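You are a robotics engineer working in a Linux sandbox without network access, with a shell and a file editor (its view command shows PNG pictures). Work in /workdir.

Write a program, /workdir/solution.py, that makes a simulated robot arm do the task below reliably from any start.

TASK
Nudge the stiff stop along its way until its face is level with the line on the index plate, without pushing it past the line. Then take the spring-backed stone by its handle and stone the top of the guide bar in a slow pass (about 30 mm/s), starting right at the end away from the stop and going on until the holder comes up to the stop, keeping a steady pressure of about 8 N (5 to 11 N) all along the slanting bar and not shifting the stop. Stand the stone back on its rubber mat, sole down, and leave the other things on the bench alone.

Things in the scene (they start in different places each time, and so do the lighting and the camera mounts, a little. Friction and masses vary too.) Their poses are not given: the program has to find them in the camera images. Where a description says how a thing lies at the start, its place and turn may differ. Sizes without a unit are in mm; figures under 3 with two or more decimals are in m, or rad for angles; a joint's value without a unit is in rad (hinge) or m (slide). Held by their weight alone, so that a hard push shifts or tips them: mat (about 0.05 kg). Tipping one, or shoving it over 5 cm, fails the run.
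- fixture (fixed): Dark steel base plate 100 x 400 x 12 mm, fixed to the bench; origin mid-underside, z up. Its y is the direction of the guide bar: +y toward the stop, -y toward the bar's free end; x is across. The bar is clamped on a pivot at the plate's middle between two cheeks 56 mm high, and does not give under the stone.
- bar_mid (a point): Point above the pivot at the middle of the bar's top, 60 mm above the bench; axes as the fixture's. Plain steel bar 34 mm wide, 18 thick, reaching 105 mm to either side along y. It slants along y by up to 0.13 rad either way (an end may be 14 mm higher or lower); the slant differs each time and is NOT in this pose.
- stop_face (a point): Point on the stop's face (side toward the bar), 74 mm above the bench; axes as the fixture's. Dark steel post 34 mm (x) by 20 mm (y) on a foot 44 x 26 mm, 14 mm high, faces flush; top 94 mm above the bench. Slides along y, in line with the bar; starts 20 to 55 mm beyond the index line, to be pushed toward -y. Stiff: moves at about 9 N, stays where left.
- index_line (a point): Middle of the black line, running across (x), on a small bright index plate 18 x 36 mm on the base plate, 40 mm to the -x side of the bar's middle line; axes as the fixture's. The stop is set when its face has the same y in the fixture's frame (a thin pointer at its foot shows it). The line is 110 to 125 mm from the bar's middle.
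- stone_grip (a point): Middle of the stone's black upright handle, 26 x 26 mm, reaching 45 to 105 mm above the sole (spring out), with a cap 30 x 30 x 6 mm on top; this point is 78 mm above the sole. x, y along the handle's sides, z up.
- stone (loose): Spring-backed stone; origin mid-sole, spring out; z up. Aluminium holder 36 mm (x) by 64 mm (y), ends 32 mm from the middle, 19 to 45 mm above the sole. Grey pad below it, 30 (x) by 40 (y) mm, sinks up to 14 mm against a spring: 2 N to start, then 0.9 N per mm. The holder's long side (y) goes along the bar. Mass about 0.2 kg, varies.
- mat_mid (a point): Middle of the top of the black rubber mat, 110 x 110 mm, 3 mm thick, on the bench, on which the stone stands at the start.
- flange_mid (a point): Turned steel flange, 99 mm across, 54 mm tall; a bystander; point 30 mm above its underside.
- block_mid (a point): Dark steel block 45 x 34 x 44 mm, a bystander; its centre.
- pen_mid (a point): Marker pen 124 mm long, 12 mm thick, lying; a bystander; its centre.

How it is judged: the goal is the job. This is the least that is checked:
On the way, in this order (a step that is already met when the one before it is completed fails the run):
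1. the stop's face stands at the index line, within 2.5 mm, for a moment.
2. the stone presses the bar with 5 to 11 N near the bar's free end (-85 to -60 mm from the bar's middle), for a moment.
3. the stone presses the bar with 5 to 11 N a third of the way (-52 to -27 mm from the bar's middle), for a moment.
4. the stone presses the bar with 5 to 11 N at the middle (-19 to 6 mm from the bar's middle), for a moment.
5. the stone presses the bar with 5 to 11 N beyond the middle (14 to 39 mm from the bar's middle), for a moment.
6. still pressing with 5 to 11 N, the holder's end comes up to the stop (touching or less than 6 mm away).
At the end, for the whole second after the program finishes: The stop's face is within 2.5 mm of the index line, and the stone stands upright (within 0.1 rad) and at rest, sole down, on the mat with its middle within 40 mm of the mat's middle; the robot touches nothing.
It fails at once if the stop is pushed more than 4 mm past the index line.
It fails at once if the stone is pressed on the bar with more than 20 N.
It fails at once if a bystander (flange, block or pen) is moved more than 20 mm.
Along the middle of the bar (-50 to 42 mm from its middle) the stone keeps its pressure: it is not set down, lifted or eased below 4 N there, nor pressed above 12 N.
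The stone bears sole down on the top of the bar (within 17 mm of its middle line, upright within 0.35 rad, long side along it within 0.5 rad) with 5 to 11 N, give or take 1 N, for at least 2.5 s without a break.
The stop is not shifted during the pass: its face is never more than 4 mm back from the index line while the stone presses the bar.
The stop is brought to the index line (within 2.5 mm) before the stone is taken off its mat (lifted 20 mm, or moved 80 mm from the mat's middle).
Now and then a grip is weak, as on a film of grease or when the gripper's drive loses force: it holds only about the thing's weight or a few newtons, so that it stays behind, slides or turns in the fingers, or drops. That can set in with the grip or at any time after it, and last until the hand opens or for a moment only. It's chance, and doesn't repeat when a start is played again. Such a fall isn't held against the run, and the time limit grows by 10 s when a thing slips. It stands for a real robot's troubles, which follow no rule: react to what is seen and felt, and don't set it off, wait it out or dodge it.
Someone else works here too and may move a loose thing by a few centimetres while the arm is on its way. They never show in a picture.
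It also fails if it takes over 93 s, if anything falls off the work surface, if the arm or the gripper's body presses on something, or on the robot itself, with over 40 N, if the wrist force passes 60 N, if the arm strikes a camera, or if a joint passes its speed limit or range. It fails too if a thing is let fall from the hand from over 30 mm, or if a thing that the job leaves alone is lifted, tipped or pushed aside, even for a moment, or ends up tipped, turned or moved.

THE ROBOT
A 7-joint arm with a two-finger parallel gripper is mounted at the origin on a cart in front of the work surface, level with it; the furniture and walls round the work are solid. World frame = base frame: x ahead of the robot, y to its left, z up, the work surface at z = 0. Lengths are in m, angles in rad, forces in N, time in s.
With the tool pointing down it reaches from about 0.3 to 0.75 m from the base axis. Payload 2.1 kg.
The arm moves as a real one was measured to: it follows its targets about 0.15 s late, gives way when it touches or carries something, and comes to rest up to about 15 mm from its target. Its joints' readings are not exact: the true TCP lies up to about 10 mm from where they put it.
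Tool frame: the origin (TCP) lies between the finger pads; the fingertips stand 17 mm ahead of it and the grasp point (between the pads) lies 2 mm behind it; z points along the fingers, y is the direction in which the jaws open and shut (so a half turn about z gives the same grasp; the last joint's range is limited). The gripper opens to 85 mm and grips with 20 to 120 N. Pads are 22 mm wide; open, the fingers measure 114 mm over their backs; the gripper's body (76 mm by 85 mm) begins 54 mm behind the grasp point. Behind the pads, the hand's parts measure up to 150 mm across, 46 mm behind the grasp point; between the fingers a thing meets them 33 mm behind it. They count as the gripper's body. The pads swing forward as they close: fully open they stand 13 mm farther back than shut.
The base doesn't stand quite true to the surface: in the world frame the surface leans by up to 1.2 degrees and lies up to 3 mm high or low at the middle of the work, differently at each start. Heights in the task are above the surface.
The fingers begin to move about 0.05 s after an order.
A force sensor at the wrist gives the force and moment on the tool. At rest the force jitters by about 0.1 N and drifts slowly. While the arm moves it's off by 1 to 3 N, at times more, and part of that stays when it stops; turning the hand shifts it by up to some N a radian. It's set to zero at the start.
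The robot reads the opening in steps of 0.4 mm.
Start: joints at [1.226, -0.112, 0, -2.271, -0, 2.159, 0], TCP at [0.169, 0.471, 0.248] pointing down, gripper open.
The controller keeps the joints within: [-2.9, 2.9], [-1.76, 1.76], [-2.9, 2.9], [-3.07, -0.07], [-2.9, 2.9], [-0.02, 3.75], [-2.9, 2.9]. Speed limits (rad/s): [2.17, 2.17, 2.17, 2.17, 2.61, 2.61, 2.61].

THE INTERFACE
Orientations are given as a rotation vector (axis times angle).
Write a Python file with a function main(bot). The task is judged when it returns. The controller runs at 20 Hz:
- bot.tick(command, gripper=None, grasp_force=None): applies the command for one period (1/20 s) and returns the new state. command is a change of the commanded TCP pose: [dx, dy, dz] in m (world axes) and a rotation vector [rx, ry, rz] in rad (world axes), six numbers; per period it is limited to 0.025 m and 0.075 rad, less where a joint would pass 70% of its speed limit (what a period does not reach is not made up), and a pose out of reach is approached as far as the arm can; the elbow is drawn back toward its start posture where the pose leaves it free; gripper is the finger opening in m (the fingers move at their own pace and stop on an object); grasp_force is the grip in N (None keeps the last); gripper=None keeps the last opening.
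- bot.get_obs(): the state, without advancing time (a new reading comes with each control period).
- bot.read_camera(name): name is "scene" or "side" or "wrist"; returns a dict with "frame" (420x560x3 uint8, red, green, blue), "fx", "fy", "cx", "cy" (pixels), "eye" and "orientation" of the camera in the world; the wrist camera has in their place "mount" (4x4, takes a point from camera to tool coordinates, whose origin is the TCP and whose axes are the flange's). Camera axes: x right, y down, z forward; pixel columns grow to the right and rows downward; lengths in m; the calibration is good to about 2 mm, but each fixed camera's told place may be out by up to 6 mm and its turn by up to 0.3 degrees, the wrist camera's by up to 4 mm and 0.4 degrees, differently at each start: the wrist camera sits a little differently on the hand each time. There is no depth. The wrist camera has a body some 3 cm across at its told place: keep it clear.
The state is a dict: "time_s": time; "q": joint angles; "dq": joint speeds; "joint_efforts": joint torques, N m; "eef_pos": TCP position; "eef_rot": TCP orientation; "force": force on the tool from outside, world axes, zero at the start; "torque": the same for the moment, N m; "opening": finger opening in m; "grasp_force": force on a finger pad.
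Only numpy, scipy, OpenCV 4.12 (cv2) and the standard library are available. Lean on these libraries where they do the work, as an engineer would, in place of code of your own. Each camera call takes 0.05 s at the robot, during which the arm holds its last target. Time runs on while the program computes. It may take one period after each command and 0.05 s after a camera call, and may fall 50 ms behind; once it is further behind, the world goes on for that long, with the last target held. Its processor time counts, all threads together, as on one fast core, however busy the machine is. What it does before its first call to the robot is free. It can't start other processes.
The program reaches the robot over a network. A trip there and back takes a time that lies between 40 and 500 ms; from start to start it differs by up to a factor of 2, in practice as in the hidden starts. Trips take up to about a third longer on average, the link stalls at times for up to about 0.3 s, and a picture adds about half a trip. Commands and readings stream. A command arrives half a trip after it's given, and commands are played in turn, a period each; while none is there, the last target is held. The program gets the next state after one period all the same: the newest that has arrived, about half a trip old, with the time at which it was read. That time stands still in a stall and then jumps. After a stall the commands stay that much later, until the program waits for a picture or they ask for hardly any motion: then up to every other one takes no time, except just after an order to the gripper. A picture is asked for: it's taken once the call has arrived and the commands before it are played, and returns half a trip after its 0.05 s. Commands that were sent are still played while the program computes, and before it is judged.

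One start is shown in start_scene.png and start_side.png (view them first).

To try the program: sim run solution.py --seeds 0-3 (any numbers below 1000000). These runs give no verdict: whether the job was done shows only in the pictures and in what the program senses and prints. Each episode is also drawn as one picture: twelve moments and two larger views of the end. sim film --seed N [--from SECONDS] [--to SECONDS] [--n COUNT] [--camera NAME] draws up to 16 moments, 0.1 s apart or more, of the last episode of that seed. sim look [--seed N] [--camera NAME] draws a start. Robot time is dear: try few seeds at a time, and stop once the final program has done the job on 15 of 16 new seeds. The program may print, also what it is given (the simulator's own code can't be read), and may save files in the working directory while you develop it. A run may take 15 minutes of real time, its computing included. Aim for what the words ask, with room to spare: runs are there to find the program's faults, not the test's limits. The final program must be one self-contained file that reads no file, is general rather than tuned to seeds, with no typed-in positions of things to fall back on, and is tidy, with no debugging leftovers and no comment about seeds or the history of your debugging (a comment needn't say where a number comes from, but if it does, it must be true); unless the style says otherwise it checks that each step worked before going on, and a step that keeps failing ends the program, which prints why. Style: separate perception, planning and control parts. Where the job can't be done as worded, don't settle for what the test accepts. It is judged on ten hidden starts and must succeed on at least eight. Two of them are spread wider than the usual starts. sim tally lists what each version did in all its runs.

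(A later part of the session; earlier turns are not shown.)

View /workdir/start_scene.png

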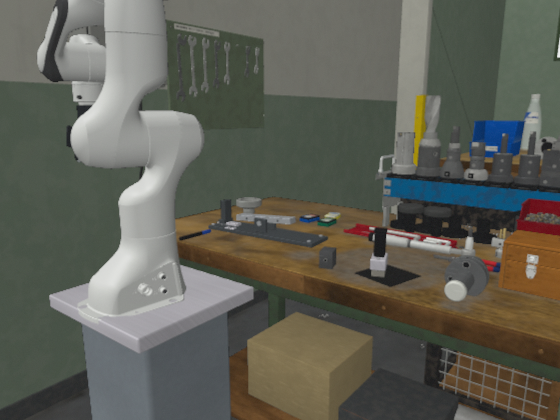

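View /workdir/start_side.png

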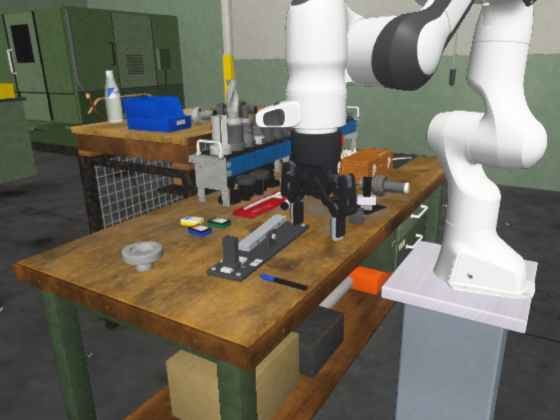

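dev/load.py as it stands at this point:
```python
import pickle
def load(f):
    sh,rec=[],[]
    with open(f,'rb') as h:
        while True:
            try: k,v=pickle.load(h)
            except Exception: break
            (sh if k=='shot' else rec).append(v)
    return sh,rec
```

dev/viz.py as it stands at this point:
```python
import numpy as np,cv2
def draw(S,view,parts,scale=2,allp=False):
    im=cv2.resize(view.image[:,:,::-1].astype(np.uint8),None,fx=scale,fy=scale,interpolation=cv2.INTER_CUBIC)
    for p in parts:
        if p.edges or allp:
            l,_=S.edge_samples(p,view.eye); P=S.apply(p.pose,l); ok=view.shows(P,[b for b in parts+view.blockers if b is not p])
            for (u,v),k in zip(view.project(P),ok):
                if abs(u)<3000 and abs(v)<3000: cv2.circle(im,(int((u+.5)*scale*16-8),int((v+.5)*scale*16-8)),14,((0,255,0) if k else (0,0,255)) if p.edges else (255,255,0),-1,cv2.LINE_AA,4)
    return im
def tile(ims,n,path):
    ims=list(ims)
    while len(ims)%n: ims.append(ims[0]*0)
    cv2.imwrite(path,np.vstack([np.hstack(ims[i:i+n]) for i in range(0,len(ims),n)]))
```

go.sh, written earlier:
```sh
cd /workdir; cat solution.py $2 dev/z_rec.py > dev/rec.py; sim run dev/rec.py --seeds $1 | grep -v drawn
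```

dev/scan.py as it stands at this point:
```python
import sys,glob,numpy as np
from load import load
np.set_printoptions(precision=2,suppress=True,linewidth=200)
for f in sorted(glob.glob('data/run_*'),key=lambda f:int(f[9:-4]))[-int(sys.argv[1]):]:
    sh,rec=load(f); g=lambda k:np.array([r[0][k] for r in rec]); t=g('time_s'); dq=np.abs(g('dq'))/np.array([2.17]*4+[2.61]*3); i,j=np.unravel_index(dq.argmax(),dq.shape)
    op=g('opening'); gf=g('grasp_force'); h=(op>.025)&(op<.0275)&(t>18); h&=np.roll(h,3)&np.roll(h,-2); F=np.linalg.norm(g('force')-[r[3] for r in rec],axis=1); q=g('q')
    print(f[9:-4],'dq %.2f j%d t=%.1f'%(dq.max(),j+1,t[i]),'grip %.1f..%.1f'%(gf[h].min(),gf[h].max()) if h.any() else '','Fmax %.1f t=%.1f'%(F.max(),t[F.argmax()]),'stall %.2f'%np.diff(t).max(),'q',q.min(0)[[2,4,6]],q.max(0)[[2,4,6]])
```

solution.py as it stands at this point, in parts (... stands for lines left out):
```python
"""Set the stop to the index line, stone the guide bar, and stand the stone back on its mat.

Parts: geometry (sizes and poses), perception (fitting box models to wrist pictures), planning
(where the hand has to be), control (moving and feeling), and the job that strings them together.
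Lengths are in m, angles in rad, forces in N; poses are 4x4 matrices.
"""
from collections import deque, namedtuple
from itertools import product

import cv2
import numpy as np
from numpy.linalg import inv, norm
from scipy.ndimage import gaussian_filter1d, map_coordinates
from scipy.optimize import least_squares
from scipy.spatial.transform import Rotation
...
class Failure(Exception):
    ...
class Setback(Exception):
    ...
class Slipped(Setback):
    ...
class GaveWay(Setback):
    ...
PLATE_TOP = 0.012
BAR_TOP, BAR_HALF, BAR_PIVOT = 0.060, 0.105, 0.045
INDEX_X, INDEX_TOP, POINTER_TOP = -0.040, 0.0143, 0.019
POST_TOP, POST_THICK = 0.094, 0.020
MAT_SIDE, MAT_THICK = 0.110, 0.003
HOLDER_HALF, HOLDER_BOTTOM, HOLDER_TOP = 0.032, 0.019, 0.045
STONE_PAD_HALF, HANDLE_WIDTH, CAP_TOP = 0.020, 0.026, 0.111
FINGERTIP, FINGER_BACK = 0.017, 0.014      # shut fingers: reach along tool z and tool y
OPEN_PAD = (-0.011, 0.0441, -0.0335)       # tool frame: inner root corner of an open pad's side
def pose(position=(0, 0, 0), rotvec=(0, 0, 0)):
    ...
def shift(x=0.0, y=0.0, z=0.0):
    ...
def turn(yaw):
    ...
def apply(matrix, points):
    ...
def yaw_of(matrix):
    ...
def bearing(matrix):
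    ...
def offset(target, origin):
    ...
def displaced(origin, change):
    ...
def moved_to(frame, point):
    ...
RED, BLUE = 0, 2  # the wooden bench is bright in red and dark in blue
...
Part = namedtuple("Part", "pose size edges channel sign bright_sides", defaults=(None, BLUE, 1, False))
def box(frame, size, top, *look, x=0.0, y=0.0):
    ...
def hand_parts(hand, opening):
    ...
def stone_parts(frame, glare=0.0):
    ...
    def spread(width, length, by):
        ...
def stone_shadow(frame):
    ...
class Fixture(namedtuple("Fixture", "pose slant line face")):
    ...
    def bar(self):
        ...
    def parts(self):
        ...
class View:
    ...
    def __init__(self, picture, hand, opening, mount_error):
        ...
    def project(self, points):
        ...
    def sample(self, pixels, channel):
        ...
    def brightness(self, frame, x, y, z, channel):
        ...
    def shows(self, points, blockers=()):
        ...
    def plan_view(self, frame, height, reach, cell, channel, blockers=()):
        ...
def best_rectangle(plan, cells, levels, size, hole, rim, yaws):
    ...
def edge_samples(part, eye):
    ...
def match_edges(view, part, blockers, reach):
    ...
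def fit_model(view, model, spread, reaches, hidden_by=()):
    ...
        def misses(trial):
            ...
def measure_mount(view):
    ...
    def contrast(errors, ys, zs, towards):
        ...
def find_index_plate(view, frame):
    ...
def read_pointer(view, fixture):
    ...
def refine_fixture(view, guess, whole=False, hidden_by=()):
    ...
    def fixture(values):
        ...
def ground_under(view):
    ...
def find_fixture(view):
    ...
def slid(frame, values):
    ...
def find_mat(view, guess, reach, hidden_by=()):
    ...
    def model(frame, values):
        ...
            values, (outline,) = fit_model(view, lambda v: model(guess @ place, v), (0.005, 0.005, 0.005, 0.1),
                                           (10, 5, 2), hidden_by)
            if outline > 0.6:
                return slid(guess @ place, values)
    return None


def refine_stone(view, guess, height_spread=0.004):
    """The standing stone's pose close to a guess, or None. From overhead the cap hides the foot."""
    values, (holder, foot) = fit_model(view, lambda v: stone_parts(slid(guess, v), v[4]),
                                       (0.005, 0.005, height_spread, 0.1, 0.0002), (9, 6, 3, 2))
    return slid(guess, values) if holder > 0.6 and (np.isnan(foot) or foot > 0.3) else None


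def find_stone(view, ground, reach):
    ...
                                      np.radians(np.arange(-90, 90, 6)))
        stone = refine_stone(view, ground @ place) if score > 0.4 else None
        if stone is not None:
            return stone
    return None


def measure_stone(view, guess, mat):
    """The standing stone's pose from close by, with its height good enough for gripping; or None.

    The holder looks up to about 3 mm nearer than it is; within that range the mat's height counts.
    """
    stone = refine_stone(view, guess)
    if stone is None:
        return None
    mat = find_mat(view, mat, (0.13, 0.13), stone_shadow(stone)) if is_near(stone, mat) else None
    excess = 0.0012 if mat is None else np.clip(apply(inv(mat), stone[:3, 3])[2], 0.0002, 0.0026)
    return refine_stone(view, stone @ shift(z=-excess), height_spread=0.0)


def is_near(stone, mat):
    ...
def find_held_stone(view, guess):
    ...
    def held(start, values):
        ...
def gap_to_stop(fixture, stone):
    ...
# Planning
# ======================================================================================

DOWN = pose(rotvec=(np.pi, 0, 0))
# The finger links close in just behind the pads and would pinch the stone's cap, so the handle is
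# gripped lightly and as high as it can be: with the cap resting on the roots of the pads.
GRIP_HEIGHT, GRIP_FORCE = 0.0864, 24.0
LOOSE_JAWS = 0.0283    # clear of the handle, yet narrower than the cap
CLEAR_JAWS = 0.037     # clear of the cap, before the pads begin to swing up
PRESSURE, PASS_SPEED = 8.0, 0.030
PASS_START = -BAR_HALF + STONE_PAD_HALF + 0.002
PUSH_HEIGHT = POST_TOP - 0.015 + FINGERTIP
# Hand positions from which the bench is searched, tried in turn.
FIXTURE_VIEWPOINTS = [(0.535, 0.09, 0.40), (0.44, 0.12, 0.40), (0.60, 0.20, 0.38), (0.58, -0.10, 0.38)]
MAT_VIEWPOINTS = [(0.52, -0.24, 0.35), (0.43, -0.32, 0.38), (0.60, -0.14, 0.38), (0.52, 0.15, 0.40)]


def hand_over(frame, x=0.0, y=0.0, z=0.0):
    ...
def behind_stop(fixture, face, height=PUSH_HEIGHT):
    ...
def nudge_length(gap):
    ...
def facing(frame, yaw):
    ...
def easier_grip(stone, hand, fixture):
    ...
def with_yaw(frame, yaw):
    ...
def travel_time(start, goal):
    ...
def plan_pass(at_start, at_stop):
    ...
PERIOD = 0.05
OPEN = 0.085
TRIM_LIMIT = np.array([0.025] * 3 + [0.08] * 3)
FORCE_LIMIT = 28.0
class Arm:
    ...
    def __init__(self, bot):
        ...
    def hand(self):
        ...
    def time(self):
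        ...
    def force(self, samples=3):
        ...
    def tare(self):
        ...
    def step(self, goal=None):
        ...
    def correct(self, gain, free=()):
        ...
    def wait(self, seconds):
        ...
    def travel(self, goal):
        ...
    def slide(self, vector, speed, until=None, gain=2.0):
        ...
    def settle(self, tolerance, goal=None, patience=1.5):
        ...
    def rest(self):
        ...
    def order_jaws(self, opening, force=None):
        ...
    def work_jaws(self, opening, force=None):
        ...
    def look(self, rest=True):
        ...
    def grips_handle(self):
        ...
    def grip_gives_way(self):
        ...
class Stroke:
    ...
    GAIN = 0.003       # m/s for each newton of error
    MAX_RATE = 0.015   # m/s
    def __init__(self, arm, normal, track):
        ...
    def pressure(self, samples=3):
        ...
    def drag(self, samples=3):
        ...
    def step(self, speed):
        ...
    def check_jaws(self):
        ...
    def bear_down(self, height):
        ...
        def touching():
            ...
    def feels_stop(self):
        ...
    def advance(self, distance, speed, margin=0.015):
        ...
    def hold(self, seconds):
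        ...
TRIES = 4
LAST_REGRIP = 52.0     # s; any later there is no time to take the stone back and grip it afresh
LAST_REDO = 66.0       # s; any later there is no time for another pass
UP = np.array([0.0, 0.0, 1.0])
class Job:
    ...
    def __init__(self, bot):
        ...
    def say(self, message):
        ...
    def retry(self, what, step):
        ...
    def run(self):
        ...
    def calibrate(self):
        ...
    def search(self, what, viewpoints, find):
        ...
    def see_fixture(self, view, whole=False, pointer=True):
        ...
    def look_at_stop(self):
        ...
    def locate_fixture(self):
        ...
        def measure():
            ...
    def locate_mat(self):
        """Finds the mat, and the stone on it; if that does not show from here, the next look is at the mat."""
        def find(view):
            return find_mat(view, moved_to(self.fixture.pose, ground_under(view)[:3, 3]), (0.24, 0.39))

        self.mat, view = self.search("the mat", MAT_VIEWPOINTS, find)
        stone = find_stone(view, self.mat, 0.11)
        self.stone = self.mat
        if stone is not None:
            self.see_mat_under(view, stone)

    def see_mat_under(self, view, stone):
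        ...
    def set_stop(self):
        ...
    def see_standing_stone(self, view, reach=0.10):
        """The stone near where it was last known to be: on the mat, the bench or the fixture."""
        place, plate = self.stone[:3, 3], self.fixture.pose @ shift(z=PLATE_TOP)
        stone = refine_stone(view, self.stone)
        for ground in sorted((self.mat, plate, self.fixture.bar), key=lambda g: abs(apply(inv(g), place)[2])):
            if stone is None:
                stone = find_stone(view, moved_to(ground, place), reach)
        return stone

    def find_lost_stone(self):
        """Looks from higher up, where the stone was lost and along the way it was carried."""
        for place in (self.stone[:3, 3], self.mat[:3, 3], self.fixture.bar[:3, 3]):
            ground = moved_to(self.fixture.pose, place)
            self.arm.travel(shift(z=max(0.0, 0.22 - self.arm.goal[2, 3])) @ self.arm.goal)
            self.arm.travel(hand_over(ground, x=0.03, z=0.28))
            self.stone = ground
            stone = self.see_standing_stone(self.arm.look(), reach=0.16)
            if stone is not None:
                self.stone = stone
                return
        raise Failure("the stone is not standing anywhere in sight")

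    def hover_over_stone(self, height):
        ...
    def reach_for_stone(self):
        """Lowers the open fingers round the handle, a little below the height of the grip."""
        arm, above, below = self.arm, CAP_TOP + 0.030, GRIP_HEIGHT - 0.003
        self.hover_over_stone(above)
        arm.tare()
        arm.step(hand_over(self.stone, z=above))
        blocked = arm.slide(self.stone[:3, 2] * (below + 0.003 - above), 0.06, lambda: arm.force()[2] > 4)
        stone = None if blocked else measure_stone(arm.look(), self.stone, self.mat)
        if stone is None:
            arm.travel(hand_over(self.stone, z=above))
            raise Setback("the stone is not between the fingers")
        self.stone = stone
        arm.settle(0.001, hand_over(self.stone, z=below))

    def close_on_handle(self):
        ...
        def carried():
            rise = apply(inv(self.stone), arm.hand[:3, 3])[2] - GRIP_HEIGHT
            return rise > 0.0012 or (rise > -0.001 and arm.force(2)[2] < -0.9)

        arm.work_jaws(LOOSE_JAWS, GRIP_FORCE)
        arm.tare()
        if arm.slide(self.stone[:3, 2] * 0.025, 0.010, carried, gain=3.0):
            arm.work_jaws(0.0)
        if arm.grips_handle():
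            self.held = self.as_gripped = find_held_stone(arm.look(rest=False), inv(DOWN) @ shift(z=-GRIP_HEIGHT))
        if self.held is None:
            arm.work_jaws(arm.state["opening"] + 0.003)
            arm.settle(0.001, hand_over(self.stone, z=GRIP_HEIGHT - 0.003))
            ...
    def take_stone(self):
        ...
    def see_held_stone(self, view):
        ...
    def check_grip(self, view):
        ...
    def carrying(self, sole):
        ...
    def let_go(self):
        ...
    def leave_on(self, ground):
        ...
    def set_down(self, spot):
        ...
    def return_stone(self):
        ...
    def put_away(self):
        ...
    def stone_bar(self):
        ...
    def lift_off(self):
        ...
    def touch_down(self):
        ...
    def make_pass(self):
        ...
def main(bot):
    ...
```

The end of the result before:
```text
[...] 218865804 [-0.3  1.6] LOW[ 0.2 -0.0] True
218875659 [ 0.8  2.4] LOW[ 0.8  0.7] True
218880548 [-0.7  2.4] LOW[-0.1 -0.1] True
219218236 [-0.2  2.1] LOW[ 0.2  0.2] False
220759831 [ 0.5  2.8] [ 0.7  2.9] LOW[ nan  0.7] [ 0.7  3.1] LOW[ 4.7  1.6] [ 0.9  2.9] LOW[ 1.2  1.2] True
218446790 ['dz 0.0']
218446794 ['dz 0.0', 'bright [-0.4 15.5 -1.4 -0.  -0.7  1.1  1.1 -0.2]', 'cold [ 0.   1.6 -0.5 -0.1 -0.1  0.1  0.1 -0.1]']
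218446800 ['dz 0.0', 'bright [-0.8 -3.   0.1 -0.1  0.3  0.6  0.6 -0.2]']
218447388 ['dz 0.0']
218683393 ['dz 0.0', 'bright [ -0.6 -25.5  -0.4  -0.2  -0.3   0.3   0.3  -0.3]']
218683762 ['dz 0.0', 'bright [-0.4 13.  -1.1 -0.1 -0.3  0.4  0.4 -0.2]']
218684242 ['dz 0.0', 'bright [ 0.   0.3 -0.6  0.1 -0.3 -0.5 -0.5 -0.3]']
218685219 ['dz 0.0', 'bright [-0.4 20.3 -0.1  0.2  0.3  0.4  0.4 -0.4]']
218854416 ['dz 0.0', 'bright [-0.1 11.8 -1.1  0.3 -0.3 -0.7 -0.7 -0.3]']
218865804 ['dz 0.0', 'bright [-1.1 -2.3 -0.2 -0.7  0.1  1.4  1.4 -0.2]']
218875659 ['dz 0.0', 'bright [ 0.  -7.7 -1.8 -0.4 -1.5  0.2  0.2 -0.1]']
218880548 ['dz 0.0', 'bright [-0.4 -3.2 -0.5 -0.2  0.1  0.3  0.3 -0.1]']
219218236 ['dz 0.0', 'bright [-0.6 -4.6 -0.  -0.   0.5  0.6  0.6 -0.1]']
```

```bash
cd /workdir; python3 - <<'E'
s=open('solution.py').read()
def rep(a,b):
    global s
    assert s.count(a)==1,(s.count(a),a); s=s.replace(a,b)
rep('''        stone = refine_stone(view, self.stone)
        for ground in sorted((self.mat, plate, self.fixture.bar), key=lambda g: abs(apply(inv(g), place)[2])):
            if stone is None:
                stone = find_stone(view, moved_to(ground, place), reach)
        return stone
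''','''        for ground in sorted((self.mat, plate, self.fixture.bar), key=lambda g: abs(apply(inv(g), place)[2])):
            stone = find_stone(view, moved_to(ground, place), reach)
            if stone is not None:
                return stone
        return refine_stone(view, self.stone)
''')
rep("excess = 0.0012 if","excess = 0.0015 if"); rep("0.0002, 0.0026)","0.0005, 0.003)")
rep("CLEAR_JAWS = ","LOOSE_HEIGHT = GRIP_HEIGHT - 0.0033  # with loose jaws the cap is clear of both pads and links here\nCLEAR_JAWS = ")
rep("arm, above, below = self.arm, CAP_TOP + 0.030, GRIP_HEIGHT - 0.003","arm, above = self.arm, CAP_TOP + 0.030")
rep("(below + 0.003 - above)","(GRIP_HEIGHT - above)"); rep("z=below)","z=LOOSE_HEIGHT)"); rep("z=GRIP_HEIGHT - 0.003)","z=LOOSE_HEIGHT)")
a=s.index("LOOSE_JAWS = "); b=s.index("PRESSURE, PASS_SPEED")
s=s[:a]+'''LOOSE_JAWS = 0.0283                  # clear of the handle, yet narrower than the cap
LOOSE_HEIGHT = GRIP_HEIGHT - 0.0033  # with loose jaws the cap is clear of both pads and links here
CLEAR_JAWS = 0.037                   # clear of the cap, before the pads begin to swing up
'''+s[b:]
open('solution.py','w').write(s)
E
awk 'length>120{print FILENAME": "FNR}' solution.py; bash dev/go.sh 103 dev/x_a.py | cut -c1-250; bash dev/go.sh 11 dev/x_a.py | cut -c1-250
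```

```text
seed 103: ran (54.48 s, 1.81 s of it while the program computed)
  peaks (forces smoothed over 0.04 s; joint_speed as a share of its limit): {'wrist_N': 9.82, 'joint_speed': 0.46}
  printed:
    data/run_221273278.pkl
      4.5 s  bar slants -0.015 rad, stop is 30.1 mm beyond the line
     14.2 s  stop is +0.4 mm from the line
            hand in stone [ 0.79 -0.   87.22] held [-3.37 -0.28 86.39  0.18 -0.52  0.73]
     23.8 s  stone gripped with 25 N
            stone on bar [  1.39 -83.65  -5.82  -6.98  -0.17   6.35] F [-1.89  0.98  7.34] held [-4.03 -1.11] grip 24.7
     34.9 s  setback: the grip gave way under the pressure
     35.6 s  the stone is not where it was expected   weak fits: n5[0.82 0.37]
     36.7 s  the stone is not where it was expected   weak fits: n5[0.43 0.17] n5[0.43 0.17]
     37.9 s  the stone is not where it was expected   weak fits: n5[0.95 0.37]
     39.0 s  the stone is not where it was expected   weak fits: n5[0.37 0.13] n5[0.37 0.13]
     39.0 s  setback: the stone does not keep still
     40.4 s  the stone is not where it was expected   weak fits: n5[0.93 0.37]
     41.4 s  the stone is not where it was expected   weak fits: n5[0.44 0.17] n5[0.3  0.73]
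     42.6 s  the stone is not where it was expected   weak fits: n5[0.93 0.37]
     43.8 s  the stone is not where it was expected   weak fits: n5[0.43 0.17] n5[0.44 0.04]
     43.8 s  setback: the stone does not keep still
     45.0 s  the stone is not where it was expected   weak fits: n5[0.89 0.37]
     46.2 s  the stone is not where it was expected   weak fits: n5[0.4  0.13] n5[0.4  0.13]
     47.4 s  the stone is not where it was expected   weak fits: n5[0.89 0.37]
     48.5 s  the stone is not where it was expected   weak fits: n5[0.64 0.73]
     48.5 s  setback: the stone does not keep still
     49.5 s  the stone is not where it was expected   weak fits: n5[0.37 0.13] n5[0.37 0.13]
     50.8 s  the stone is not where it was expected   weak fits: n5[0.87 0.37]
     51.9 s  the stone is not where it was expected   weak fits: n5[0.45 0.04] n5[0.37 0.13]
     53.1 s  the stone is not where it was expected   weak fits: n5[0.91 0.37]
     53.1 s  setback: the stone does not keep still
     53.1 s  stopped: could not take the stone: the stone does not keep still
1 run
seed 11: ran (64.89 s, 1.49 s of it while the program computed)
  peaks (forces smoothed over 0.04 s; joint_speed as a share of its limit): {'wrist_N': 9.83, 'joint_speed': 0.48}
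  printed:
    data/run_221528451.pkl
      4.7 s  bar slants +0.041 rad, stop is 40.9 mm beyond the line
     15.1 s  stop is +0.4 mm from the line
            hand in stone [ 0.09  2.35 86.3 ] held [-0.7  -0.38 86.4   0.09 -0.36  0.67]
     25.2 s  stone gripped with 24 N
            stone on bar [  1.47 -81.91  -6.75   0.22  -1.8    1.83] F [-1.14 -0.    7.31] held [-1.08 -0.23] grip 23.7
     36.5 s  setback: the grip gave way under the pressure
            hand in stone [ 1.19  0.6  87.95] held [-0.41 -1.   86.41 -0.    0.09  8.99]
     42.9 s  stone gripped with 25 N   weak fits: n5[0.95 0.  ] n5[0.95 0.  ] n5[0.95 0.  ] n5[0.81 0.  ] n5[0.96 0.  ]
            stone on bar [  0.99 -82.3   -6.06   2.7   -4.34   1.22] F [-1.25  0.24  7.37] held [-0.79  0.4 ] grip 25.0
            stone on bar [-2.75 90.72 -7.94 -2.61  3.08  0.86] F [-1.01 -2.45  8.56] held [-0.17  1.15] grip 24.4
     55.1 s  pass made at 7.4 to 8.6 N, holder -0.0 mm from the stop, stop +0.5 mm from the line
     63.5 s  stone stands 1 mm from the mat's middle
     63.5 s  done
1 run
```

```bash
cd /workdir; cat > dev/t11.py <<'E'
import glob,sys,numpy as np,cv2
from load import load
from viz import *
sys.path.insert(0,'.'); import solution as S
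np.set_printoptions(precision=2,suppress=True,linewidth=200)
_fit=S.fit_model; last=[]
def fm(*a,**k):
    r=_fit(*a,**k); last.append((r[0][:4]*1e3,r[1])); return r
S.fit_model=fm; ims=[]
for f,t0 in (('221273278',34.9),('221528451',36.5)):
    sh,rec=load('data/run_%s.pkl'%f); m=sh[1][2]; V=lambda k:S.View(sh[k][0],S.pose(sh[k][1]['eef_pos'],sh[k][1]['eef_rot']),sh[k][1]['opening'],m)
    fx=S.refine_fixture(V(2),S.find_fixture(V(1)),True); k=[i for i,(c,o,_) in enumerate(sh) if o['time_s']>t0][0]
    v=V(k); g=S.with_yaw(S.moved_to(fx.bar,v.hand[:3,3]),S.yaw_of(fx.pose)); last.clear()
    for s in (S.refine_stone(v,g),S.find_stone(v,g,.1)):
        print(f,last); last.clear()
        ims.append((draw(S,v,S.stone_parts(s),2) if s is not None else draw(S,v,[],2))[200:700,300:1000])
    print(last)
tile(ims,2,'pics/d.png')
E
python3 dev/t11.py
```

View /workdir/pics/d.png

```text
221273278 [(array([ 2.76,  3.83, -0.14, -7.24]), array([1., 1.])), (array([  0.  ,  -2.71,  22.31, 300.48]), array([0.61, 0.  ])), (array([-0.97,  0.28,  6.08,  1.11]), array([0.76, 0.29])), (array([ 0.78, -1.19,  0.04, -7.73]), array([1., 1.]))]
221273278 []
[]
221528451 [(array([-0.  ,  0.97, -1.16, -5.38]), array([0.9, 1. ])), (array([ 3.96,  1.79,  0.65, 15.85]), array([1., 0.])), (array([ 3.96,  1.79,  0.65, 15.85]), array([1., 0.])), (array([ 3.96,  1.79,  0.65, 15.85]), array([1., 0.]))]
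221528451 []
[]
```

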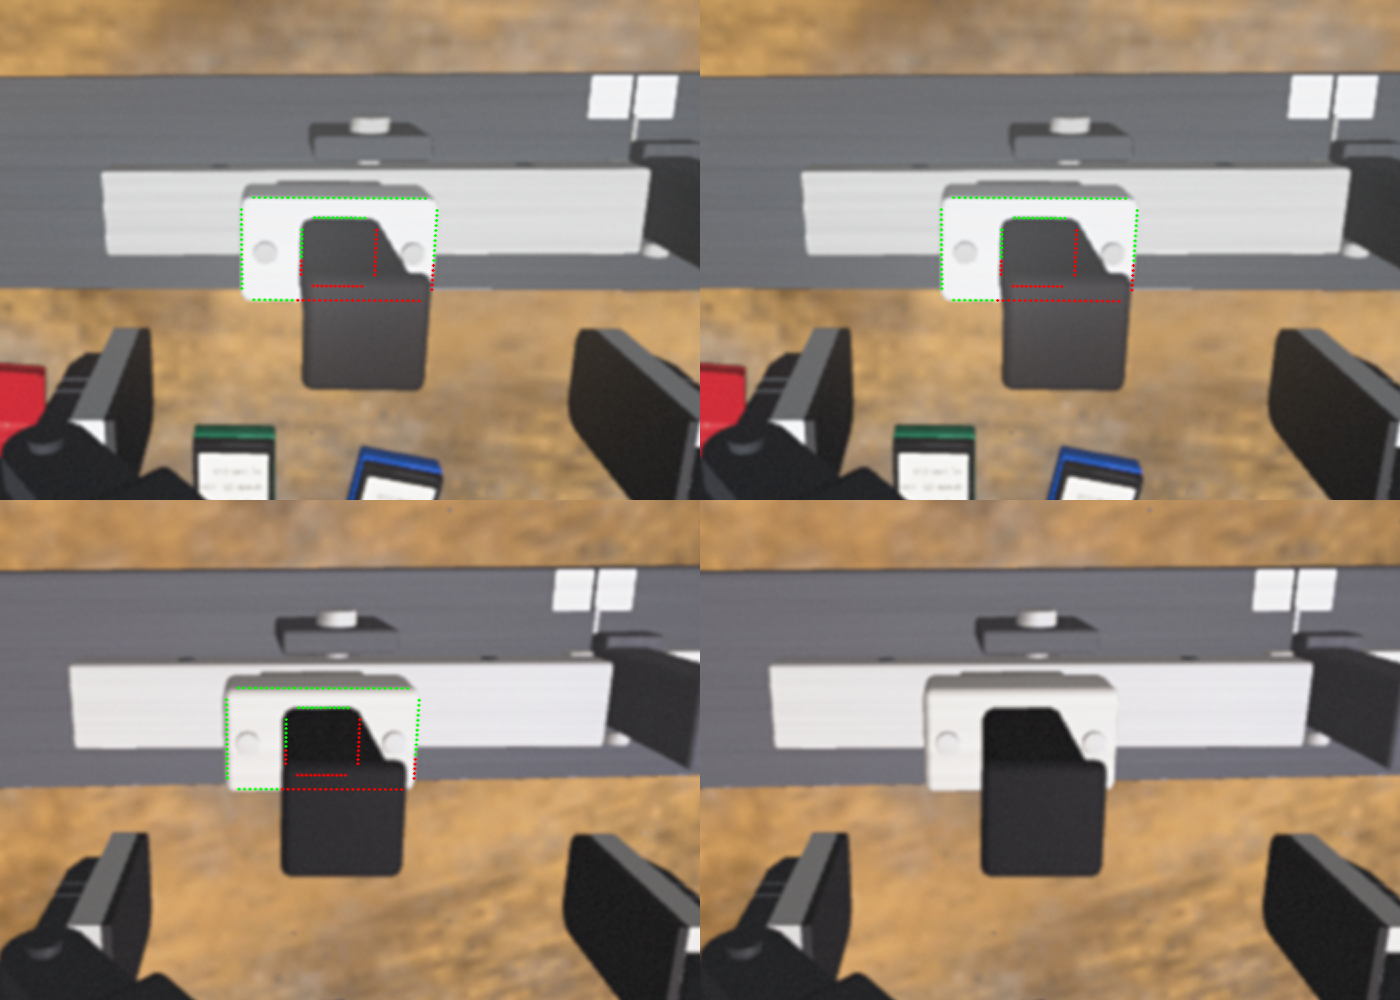

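```bash
cd /workdir; python3 - <<'E'
s=open('solution.py').read()
def rep(a,b):
    global s
    assert s.count(a)==1,(s.count(a),a); s=s.replace(a,b)
def between(a,b,new):
    global s
    i=s.index(a); j=s.index(b,i); s=s[:i]+new+s[j:]
rep("from itertools import product","from itertools import chain, product")
between("def refine_stone","def measure_stone",'''def stone_guesses(view, ground, reach):
    """Rough poses for a stone standing on the xy plane of `ground`, near its origin."""
    plan, cells = view.plan_view(ground, HOLDER_TOP, (reach, reach), 0.0015, BLUE)
    if np.isnan(plan).all():
        return
    for brightness in (0.80, 0.62, 0.91):
        levels = np.nanpercentile(plan, 99.5) * (brightness + np.array([-0.08, 0.08]))
        place, score = best_rectangle(plan, cells, levels, (0.036, 0.064), (0.040, 0.030), 0.008,
                                      np.radians(np.arange(-90, 90, 6)))
        if score > 0.4:
            yield ground @ place


def find_stone(view, guesses, height_spread=0.004):
    """The standing stone's pose, refined from the guess that the picture bears out best; or None."""
    best, best_support = None, 0.72
    for guess in guesses:
        values, (holder, foot) = fit_model(view, lambda v: stone_parts(slid(guess, v), v[4]),
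                                           (0.005, 0.005, height_spread, 0.1, 0.0002), (9, 6, 3, 2))
        support = np.nanmean([holder, foot]) if holder > 0.6 else 0.0  # from overhead the cap hides the foot
        if support > best_support and abs(values[2]) < 0.02:
            best, best_support = slid(guess, values), support
        if best_support > 0.9:
            break
    return best


''')
rep("stone = refine_stone(view, guess)","stone = find_stone(view, [guess])")
rep("refine_stone(view, stone @ shift(z=-excess), height_spread=0.0)","find_stone(view, [stone @ shift(z=-excess)], height_spread=0.0)")
rep("find_stone(view, self.mat, 0.11)","find_stone(view, stone_guesses(view, self.mat, 0.11))")
between("        for ground in sorted((self.mat","\n    def find_lost_stone",'''        grounds = sorted((self.mat, plate, self.fixture.bar), key=lambda g: abs(apply(inv(g), place)[2]))
        return find_stone(view, chain([self.stone], *(stone_guesses(view, moved_to(g, place), reach) for g in grounds)))
''')
open('solution.py','w').write(s)
E
cat > dev/t12.py <<'E'
# replay every recorded open-hand view: stone found from a true guess, and from guesses that are off
import glob,sys,numpy as np,types
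from load import load
from multiprocessing import Pool
sys.path.insert(0,'.'); import solution as S
np.set_printoptions(precision=1,suppress=True,linewidth=200)
_fit=S.fit_model; last=[]
def fm(*a,**k):
    r=_fit(*a,**k); last.append(r[1]); return r
S.fit_model=fm
def one(f):
    rng=np.random.default_rng(1)
    sh,rec=load(f); m=sh[1][2]; V=lambda k:S.View(sh[k][0],S.pose(sh[k][1]['eef_pos'],sh[k][1]['eef_rot']),sh[k][1]['opening'],m)
    J=S.Job.__new__(S.Job); J.fixture=S.refine_fixture(V(2),S.find_fixture(V(1)),True); ks=[i for i,(c,o,_) in enumerate(sh) if i>3 and o['opening']>.08]
    v=V(ks[0]); J.mat=S.find_mat(v,S.moved_to(J.fixture.pose,S.ground_under(v)[:3,3]),(.24,.39)); s=S.find_stone(v,S.stone_guesses(v,J.mat,.11)); out=['%.2f'%np.nanmean(last[-1])]
    J.see_mat_under(v,s)
    for k in ks[1:6]:
        v=V(k); onbar=abs(S.apply(S.inv(J.fixture.pose),v.hand[:3,3])[1])<.12; G=J.fixture.bar if onbar else J.mat
        g=S.with_yaw(S.moved_to(G,v.hand[:3,3]),S.yaw_of(v.hand))
        if S.apply(S.inv(G),v.hand[:3,3])[2]<.11:
            s=S.measure_stone(v,g,J.mat); out.append('low:%s'%('X' if s is None else '%.2f'%np.nanmean(last[-1]))); continue
        J.stone=g; s=J.see_standing_stone(v); r='%s:%s'%('bar' if onbar else 'hov','X' if s is None else '%.2f'%np.nanmean(last[-1]))
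        if s is not None:
          for d in ((0,.012,0),(.01,0,0),(.025,-.025,.4),(0,.03,0)):
            J.stone=s@S.shift(*d[:2])@S.turn(d[2]); t=J.see_standing_stone(v)
            r+='X' if t is None else '.' if np.linalg.norm(S.offset(S.facing(t,S.yaw_of(s)),s)[:3])<.003 else '!'
        out.append(r)
    return f[9:-4],*out
with Pool(4) as p:
    for r in p.map(one,[f for f in sorted(glob.glob('data/run_*')) if len(f)>21]): print(*r)
E
awk 'length>120{print FILENAME": "FNR}' solution.py; grep -n refine_stone solution.py; OMP_NUM_THREADS=1 python3 dev/t12.py
```

```text
218446790 1.00 hov:1.00.... low:1.00 hov:1.00....
218446794 1.00 hov:1.00.... low:1.00 hov:1.00....
218446800 1.00 hov:1.00.... low:1.00 hov:1.00....
218447388 1.00 hov:1.00.... low:1.00 hov:1.00....
218683393 1.00 hov:1.00.... low:1.00 hov:1.00....
218683762 1.00 hov:1.00.... low:1.00 hov:1.00....
218684242 1.00 hov:1.00.... low:1.00 hov:1.00....
218685219 1.00 hov:1.00.... low:1.00 hov:1.00....
218854416 1.00 hov:1.00.... low:1.00 hov:1.00....
218865804 1.00 hov:1.00.... low:1.00 hov:1.00....
218875659 1.00 hov:1.00.... low:1.00 hov:1.00....
218880548 1.00 hov:1.00.... low:1.00 hov:1.00....
219218236 1.00 hov:1.00.... low:1.00 bar:0.94.... low:0.99 hov:1.00....
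219218433 1.00 hov:1.00.... low:1.00 bar:X low:0.98 hov:1.00....
219514008 1.00 hov:1.00.... hov:1.00.... low:X hov:1.00.... hov:1.00....
220759831 1.00 hov:1.00.... hov:1.00.... low:1.00 hov:1.00.... low:1.00
221273278 1.00 hov:1.00.... low:0.96 bar:1.00.... bar:1.00.... bar:1.00....
221528451 1.00 hov:1.00.... low:1.00 bar:0.95XXXX low:0.88 hov:1.00....
```

```bash
cd /workdir; python3 - <<'E'
s=open('solution.py').read()
a='''        return find_stone(view, chain([self.stone], *(stone_guesses(view, moved_to(g, place), reach) for g in grounds)))
'''
assert a in s
s=s.replace(a,'''        searched = chain.from_iterable(stone_guesses(view, moved_to(g, place), reach) for g in grounds)
        close_by = [self.stone @ shift(x, y) for x, y in product((-0.006, 0.006), repeat=2)]
        return find_stone(view, chain([self.stone], searched, close_by))
''')
open('solution.py','w').write(s)
E
OMP_NUM_THREADS=1 python3 dev/t12.py | grep bar; bash dev/go.sh 103 dev/x_a.py | cut -c1-200;  sim run solution.py --seeds 200-207 | grep -v drawn
```

```text
219218236 1.00 hov:1.00.... low:1.00 bar:0.94.... low:0.99 hov:1.00....
219218433 1.00 hov:1.00.... low:1.00 bar:0.99..X. low:0.98 hov:1.00....
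221273278 1.00 hov:1.00.... low:0.96 bar:1.00.... bar:1.00.... bar:1.00....
221528451 1.00 hov:1.00.... low:1.00 bar:0.95..XX low:0.88 hov:1.00....
seed 103: ran (61.76 s, 0.78 s of it while the program computed)
  peaks (forces smoothed over 0.04 s; joint_speed as a share of its limit): {'wrist_N': 9.82, 'joint_speed': 0.45}
  printed:
    data/run_221975126.pkl
      4.6 s  bar slants -0.015 rad, stop is 30.1 mm beyond the line
     14.3 s  stop is +0.4 mm from the line
            hand in stone [ 0.77  0.01 87.22] held [-3.37 -0.27 86.39  0.17 -0.5   0.76]
     23.9 s  stone gripped with 25 N   weak fits: n4[0.42] n4[0.42]
            stone on bar [  1.4  -83.61  -5.78  -7.03  -0.24   5.14] F [-1.68  0.85  7.39] held [-4.03 -0.96] grip 24.7
     35.0 s  setback: the grip gave way under the pressure
            hand in stone [ 1.55  0.17 86.77] held [-1.58 -0.03 86.4   0.02 -0.07  2.27]
     40.2 s  stone gripped with 24 N
            stone on bar [  0.53 -82.72  -6.9    2.09  -5.16   0.71] F [-1.52  0.65  7.46] held [-2.38 -1.48] grip 24.5
            stone on bar [-2.14 86.5  -6.37 -0.15  0.95  0.76] F [-0.25 -2.63  8.45] held [-1.48 -0.95] grip 23.6
     52.2 s  pass made at 7.2 to 8.7 N, holder 0.6 mm from the stop, stop +0.6 mm from the line
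     60.4 s  stone stands 1 mm from the mat's middle
     60.4 s  done
1 run
seed 200: ran (46.63 s, 0.96 s of it while the program computed)
  peaks (forces smoothed over 0.04 s; joint_speed as a share of its limit): {'wrist_N': 9.9, 'joint_speed': 0.51}
  printed:
      4.5 s  bar slants -0.116 rad, stop is 32.2 mm beyond the line
     14.3 s  stop is +0.3 mm from the line
     23.6 s  stone gripped with 24 N
     37.2 s  pass made at 7.4 to 8.8 N, holder 1.1 mm from the stop, stop +0.4 mm from the line
     45.2 s  stone stands 3 mm from the mat's middle
     45.2 s  done
seed 201: ran (50.04 s, 0.69 s of it while the program computed)
  peaks (forces smoothed over 0.04 s; joint_speed as a share of its limit): {'wrist_N': 9.76, 'joint_speed': 0.42}
  printed:
      4.9 s  bar slants -0.088 rad, stop is 41.4 mm beyond the line
     15.8 s  stop is +0.4 mm from the line
     25.5 s  stone gripped with 24 N
     39.9 s  pass made at 7.2 to 8.7 N, holder 0.9 mm from the stop, stop +0.5 mm from the line
     48.7 s  stone stands 0 mm from the mat's middle
     48.7 s  done
seed 202: ran (48.88 s, 0.59 s of it while the program computed)
  peaks (forces smoothed over 0.04 s; joint_speed as a share of its limit): {'wrist_N': 9.74, 'joint_speed': 0.49}
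  printed:
      4.6 s  bar slants +0.010 rad, stop is 35.1 mm beyond the line
     14.6 s  stop is -0.0 mm from the line
     23.8 s  stone gripped with 24 N
     37.8 s  pass made at 7.3 to 8.8 N, holder 0.6 mm from the stop, stop +0.2 mm from the line
     47.6 s  stone stands 1 mm from the mat's middle
     47.6 s  done
seed 203: ran (47.6 s, 0.48 s of it while the program computed)
  peaks (forces smoothed over 0.04 s; joint_speed as a share of its limit): {'wrist_N': 9.7, 'joint_speed': 0.45}
  printed:
      4.8 s  bar slants +0.060 rad, stop is 25.6 mm beyond the line
     14.4 s  stop is +0.4 mm from the line
     24.1 s  stone gripped with 25 N
     37.5 s  pass made at 7.3 to 8.7 N, holder 0.4 mm from the stop, stop +0.6 mm from the line
     46.3 s  stone stands 1 mm from the mat's middle
     46.3 s  done
seed 204: ran (47.45 s, 1.05 s of it while the program computed)
  peaks (forces smoothed over 0.04 s; joint_speed as a share of its limit): {'wrist_N': 9.78, 'joint_speed': 0.42}
  printed:
      4.5 s  bar slants -0.096 rad, stop is 40.2 mm beyond the line
     15.0 s  stop is +0.5 mm from the line
     23.8 s  stone gripped with 24 N
     37.4 s  pass made at 7.3 to 8.7 N, holder 1.0 mm from the stop, stop +0.6 mm from the line
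     46.1 s  stone stands 2 mm from the mat's middle
     46.1 s  done
seed 205: stopped at 27.51 s: the arm or the gripper's body pressed on something with over 40 N (gripper body on stone_c2) (27.51 s, 0.9 s of it while the program computed)
  peaks (forces smoothed over 0.04 s; joint_speed as a share of its limit): {'wrist_N': 9.68, 'joint_speed': 0.48}
  printed:
      5.0 s  setback: the picture does not match the fixture
      6.0 s  bar slants -0.011 rad, stop is 24.2 mm beyond the line
     16.1 s  stop is +0.4 mm from the line
seed 206: ran (47.79 s, 0.6 s of it while the program computed)
  peaks (forces smoothed over 0.04 s; joint_speed as a share of its limit): {'wrist_N': 9.82, 'joint_speed': 0.5}
  printed:
      4.6 s  bar slants +0.097 rad, stop is 41.0 mm beyond the line
     15.0 s  stop is -0.1 mm from the line
     23.9 s  stone gripped with 24 N
     37.8 s  pass made at 6.9 to 8.8 N, holder 1.0 mm from the stop, stop -0.2 mm from the line
     46.5 s  stone stands 1 mm from the mat's middle
     46.5 s  done
seed 207: ran (47.58 s, 0.57 s of it while the program computed)
  peaks (forces smoothed over 0.04 s; joint_speed as a share of its limit): {'wrist_N': 9.69, 'joint_speed': 0.48}
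  printed:
      4.6 s  bar slants +0.024 rad, stop is 30.0 mm beyond the line
     14.3 s  stop is +0.4 mm from the line
     23.2 s  stone gripped with 24 N
     37.5 s  pass made at 6.9 to 9.2 N, holder 0.6 mm from the stop, stop +0.5 mm from the line
     46.3 s  stone stands 2 mm from the mat's middle
     46.3 s  done
8 run
```

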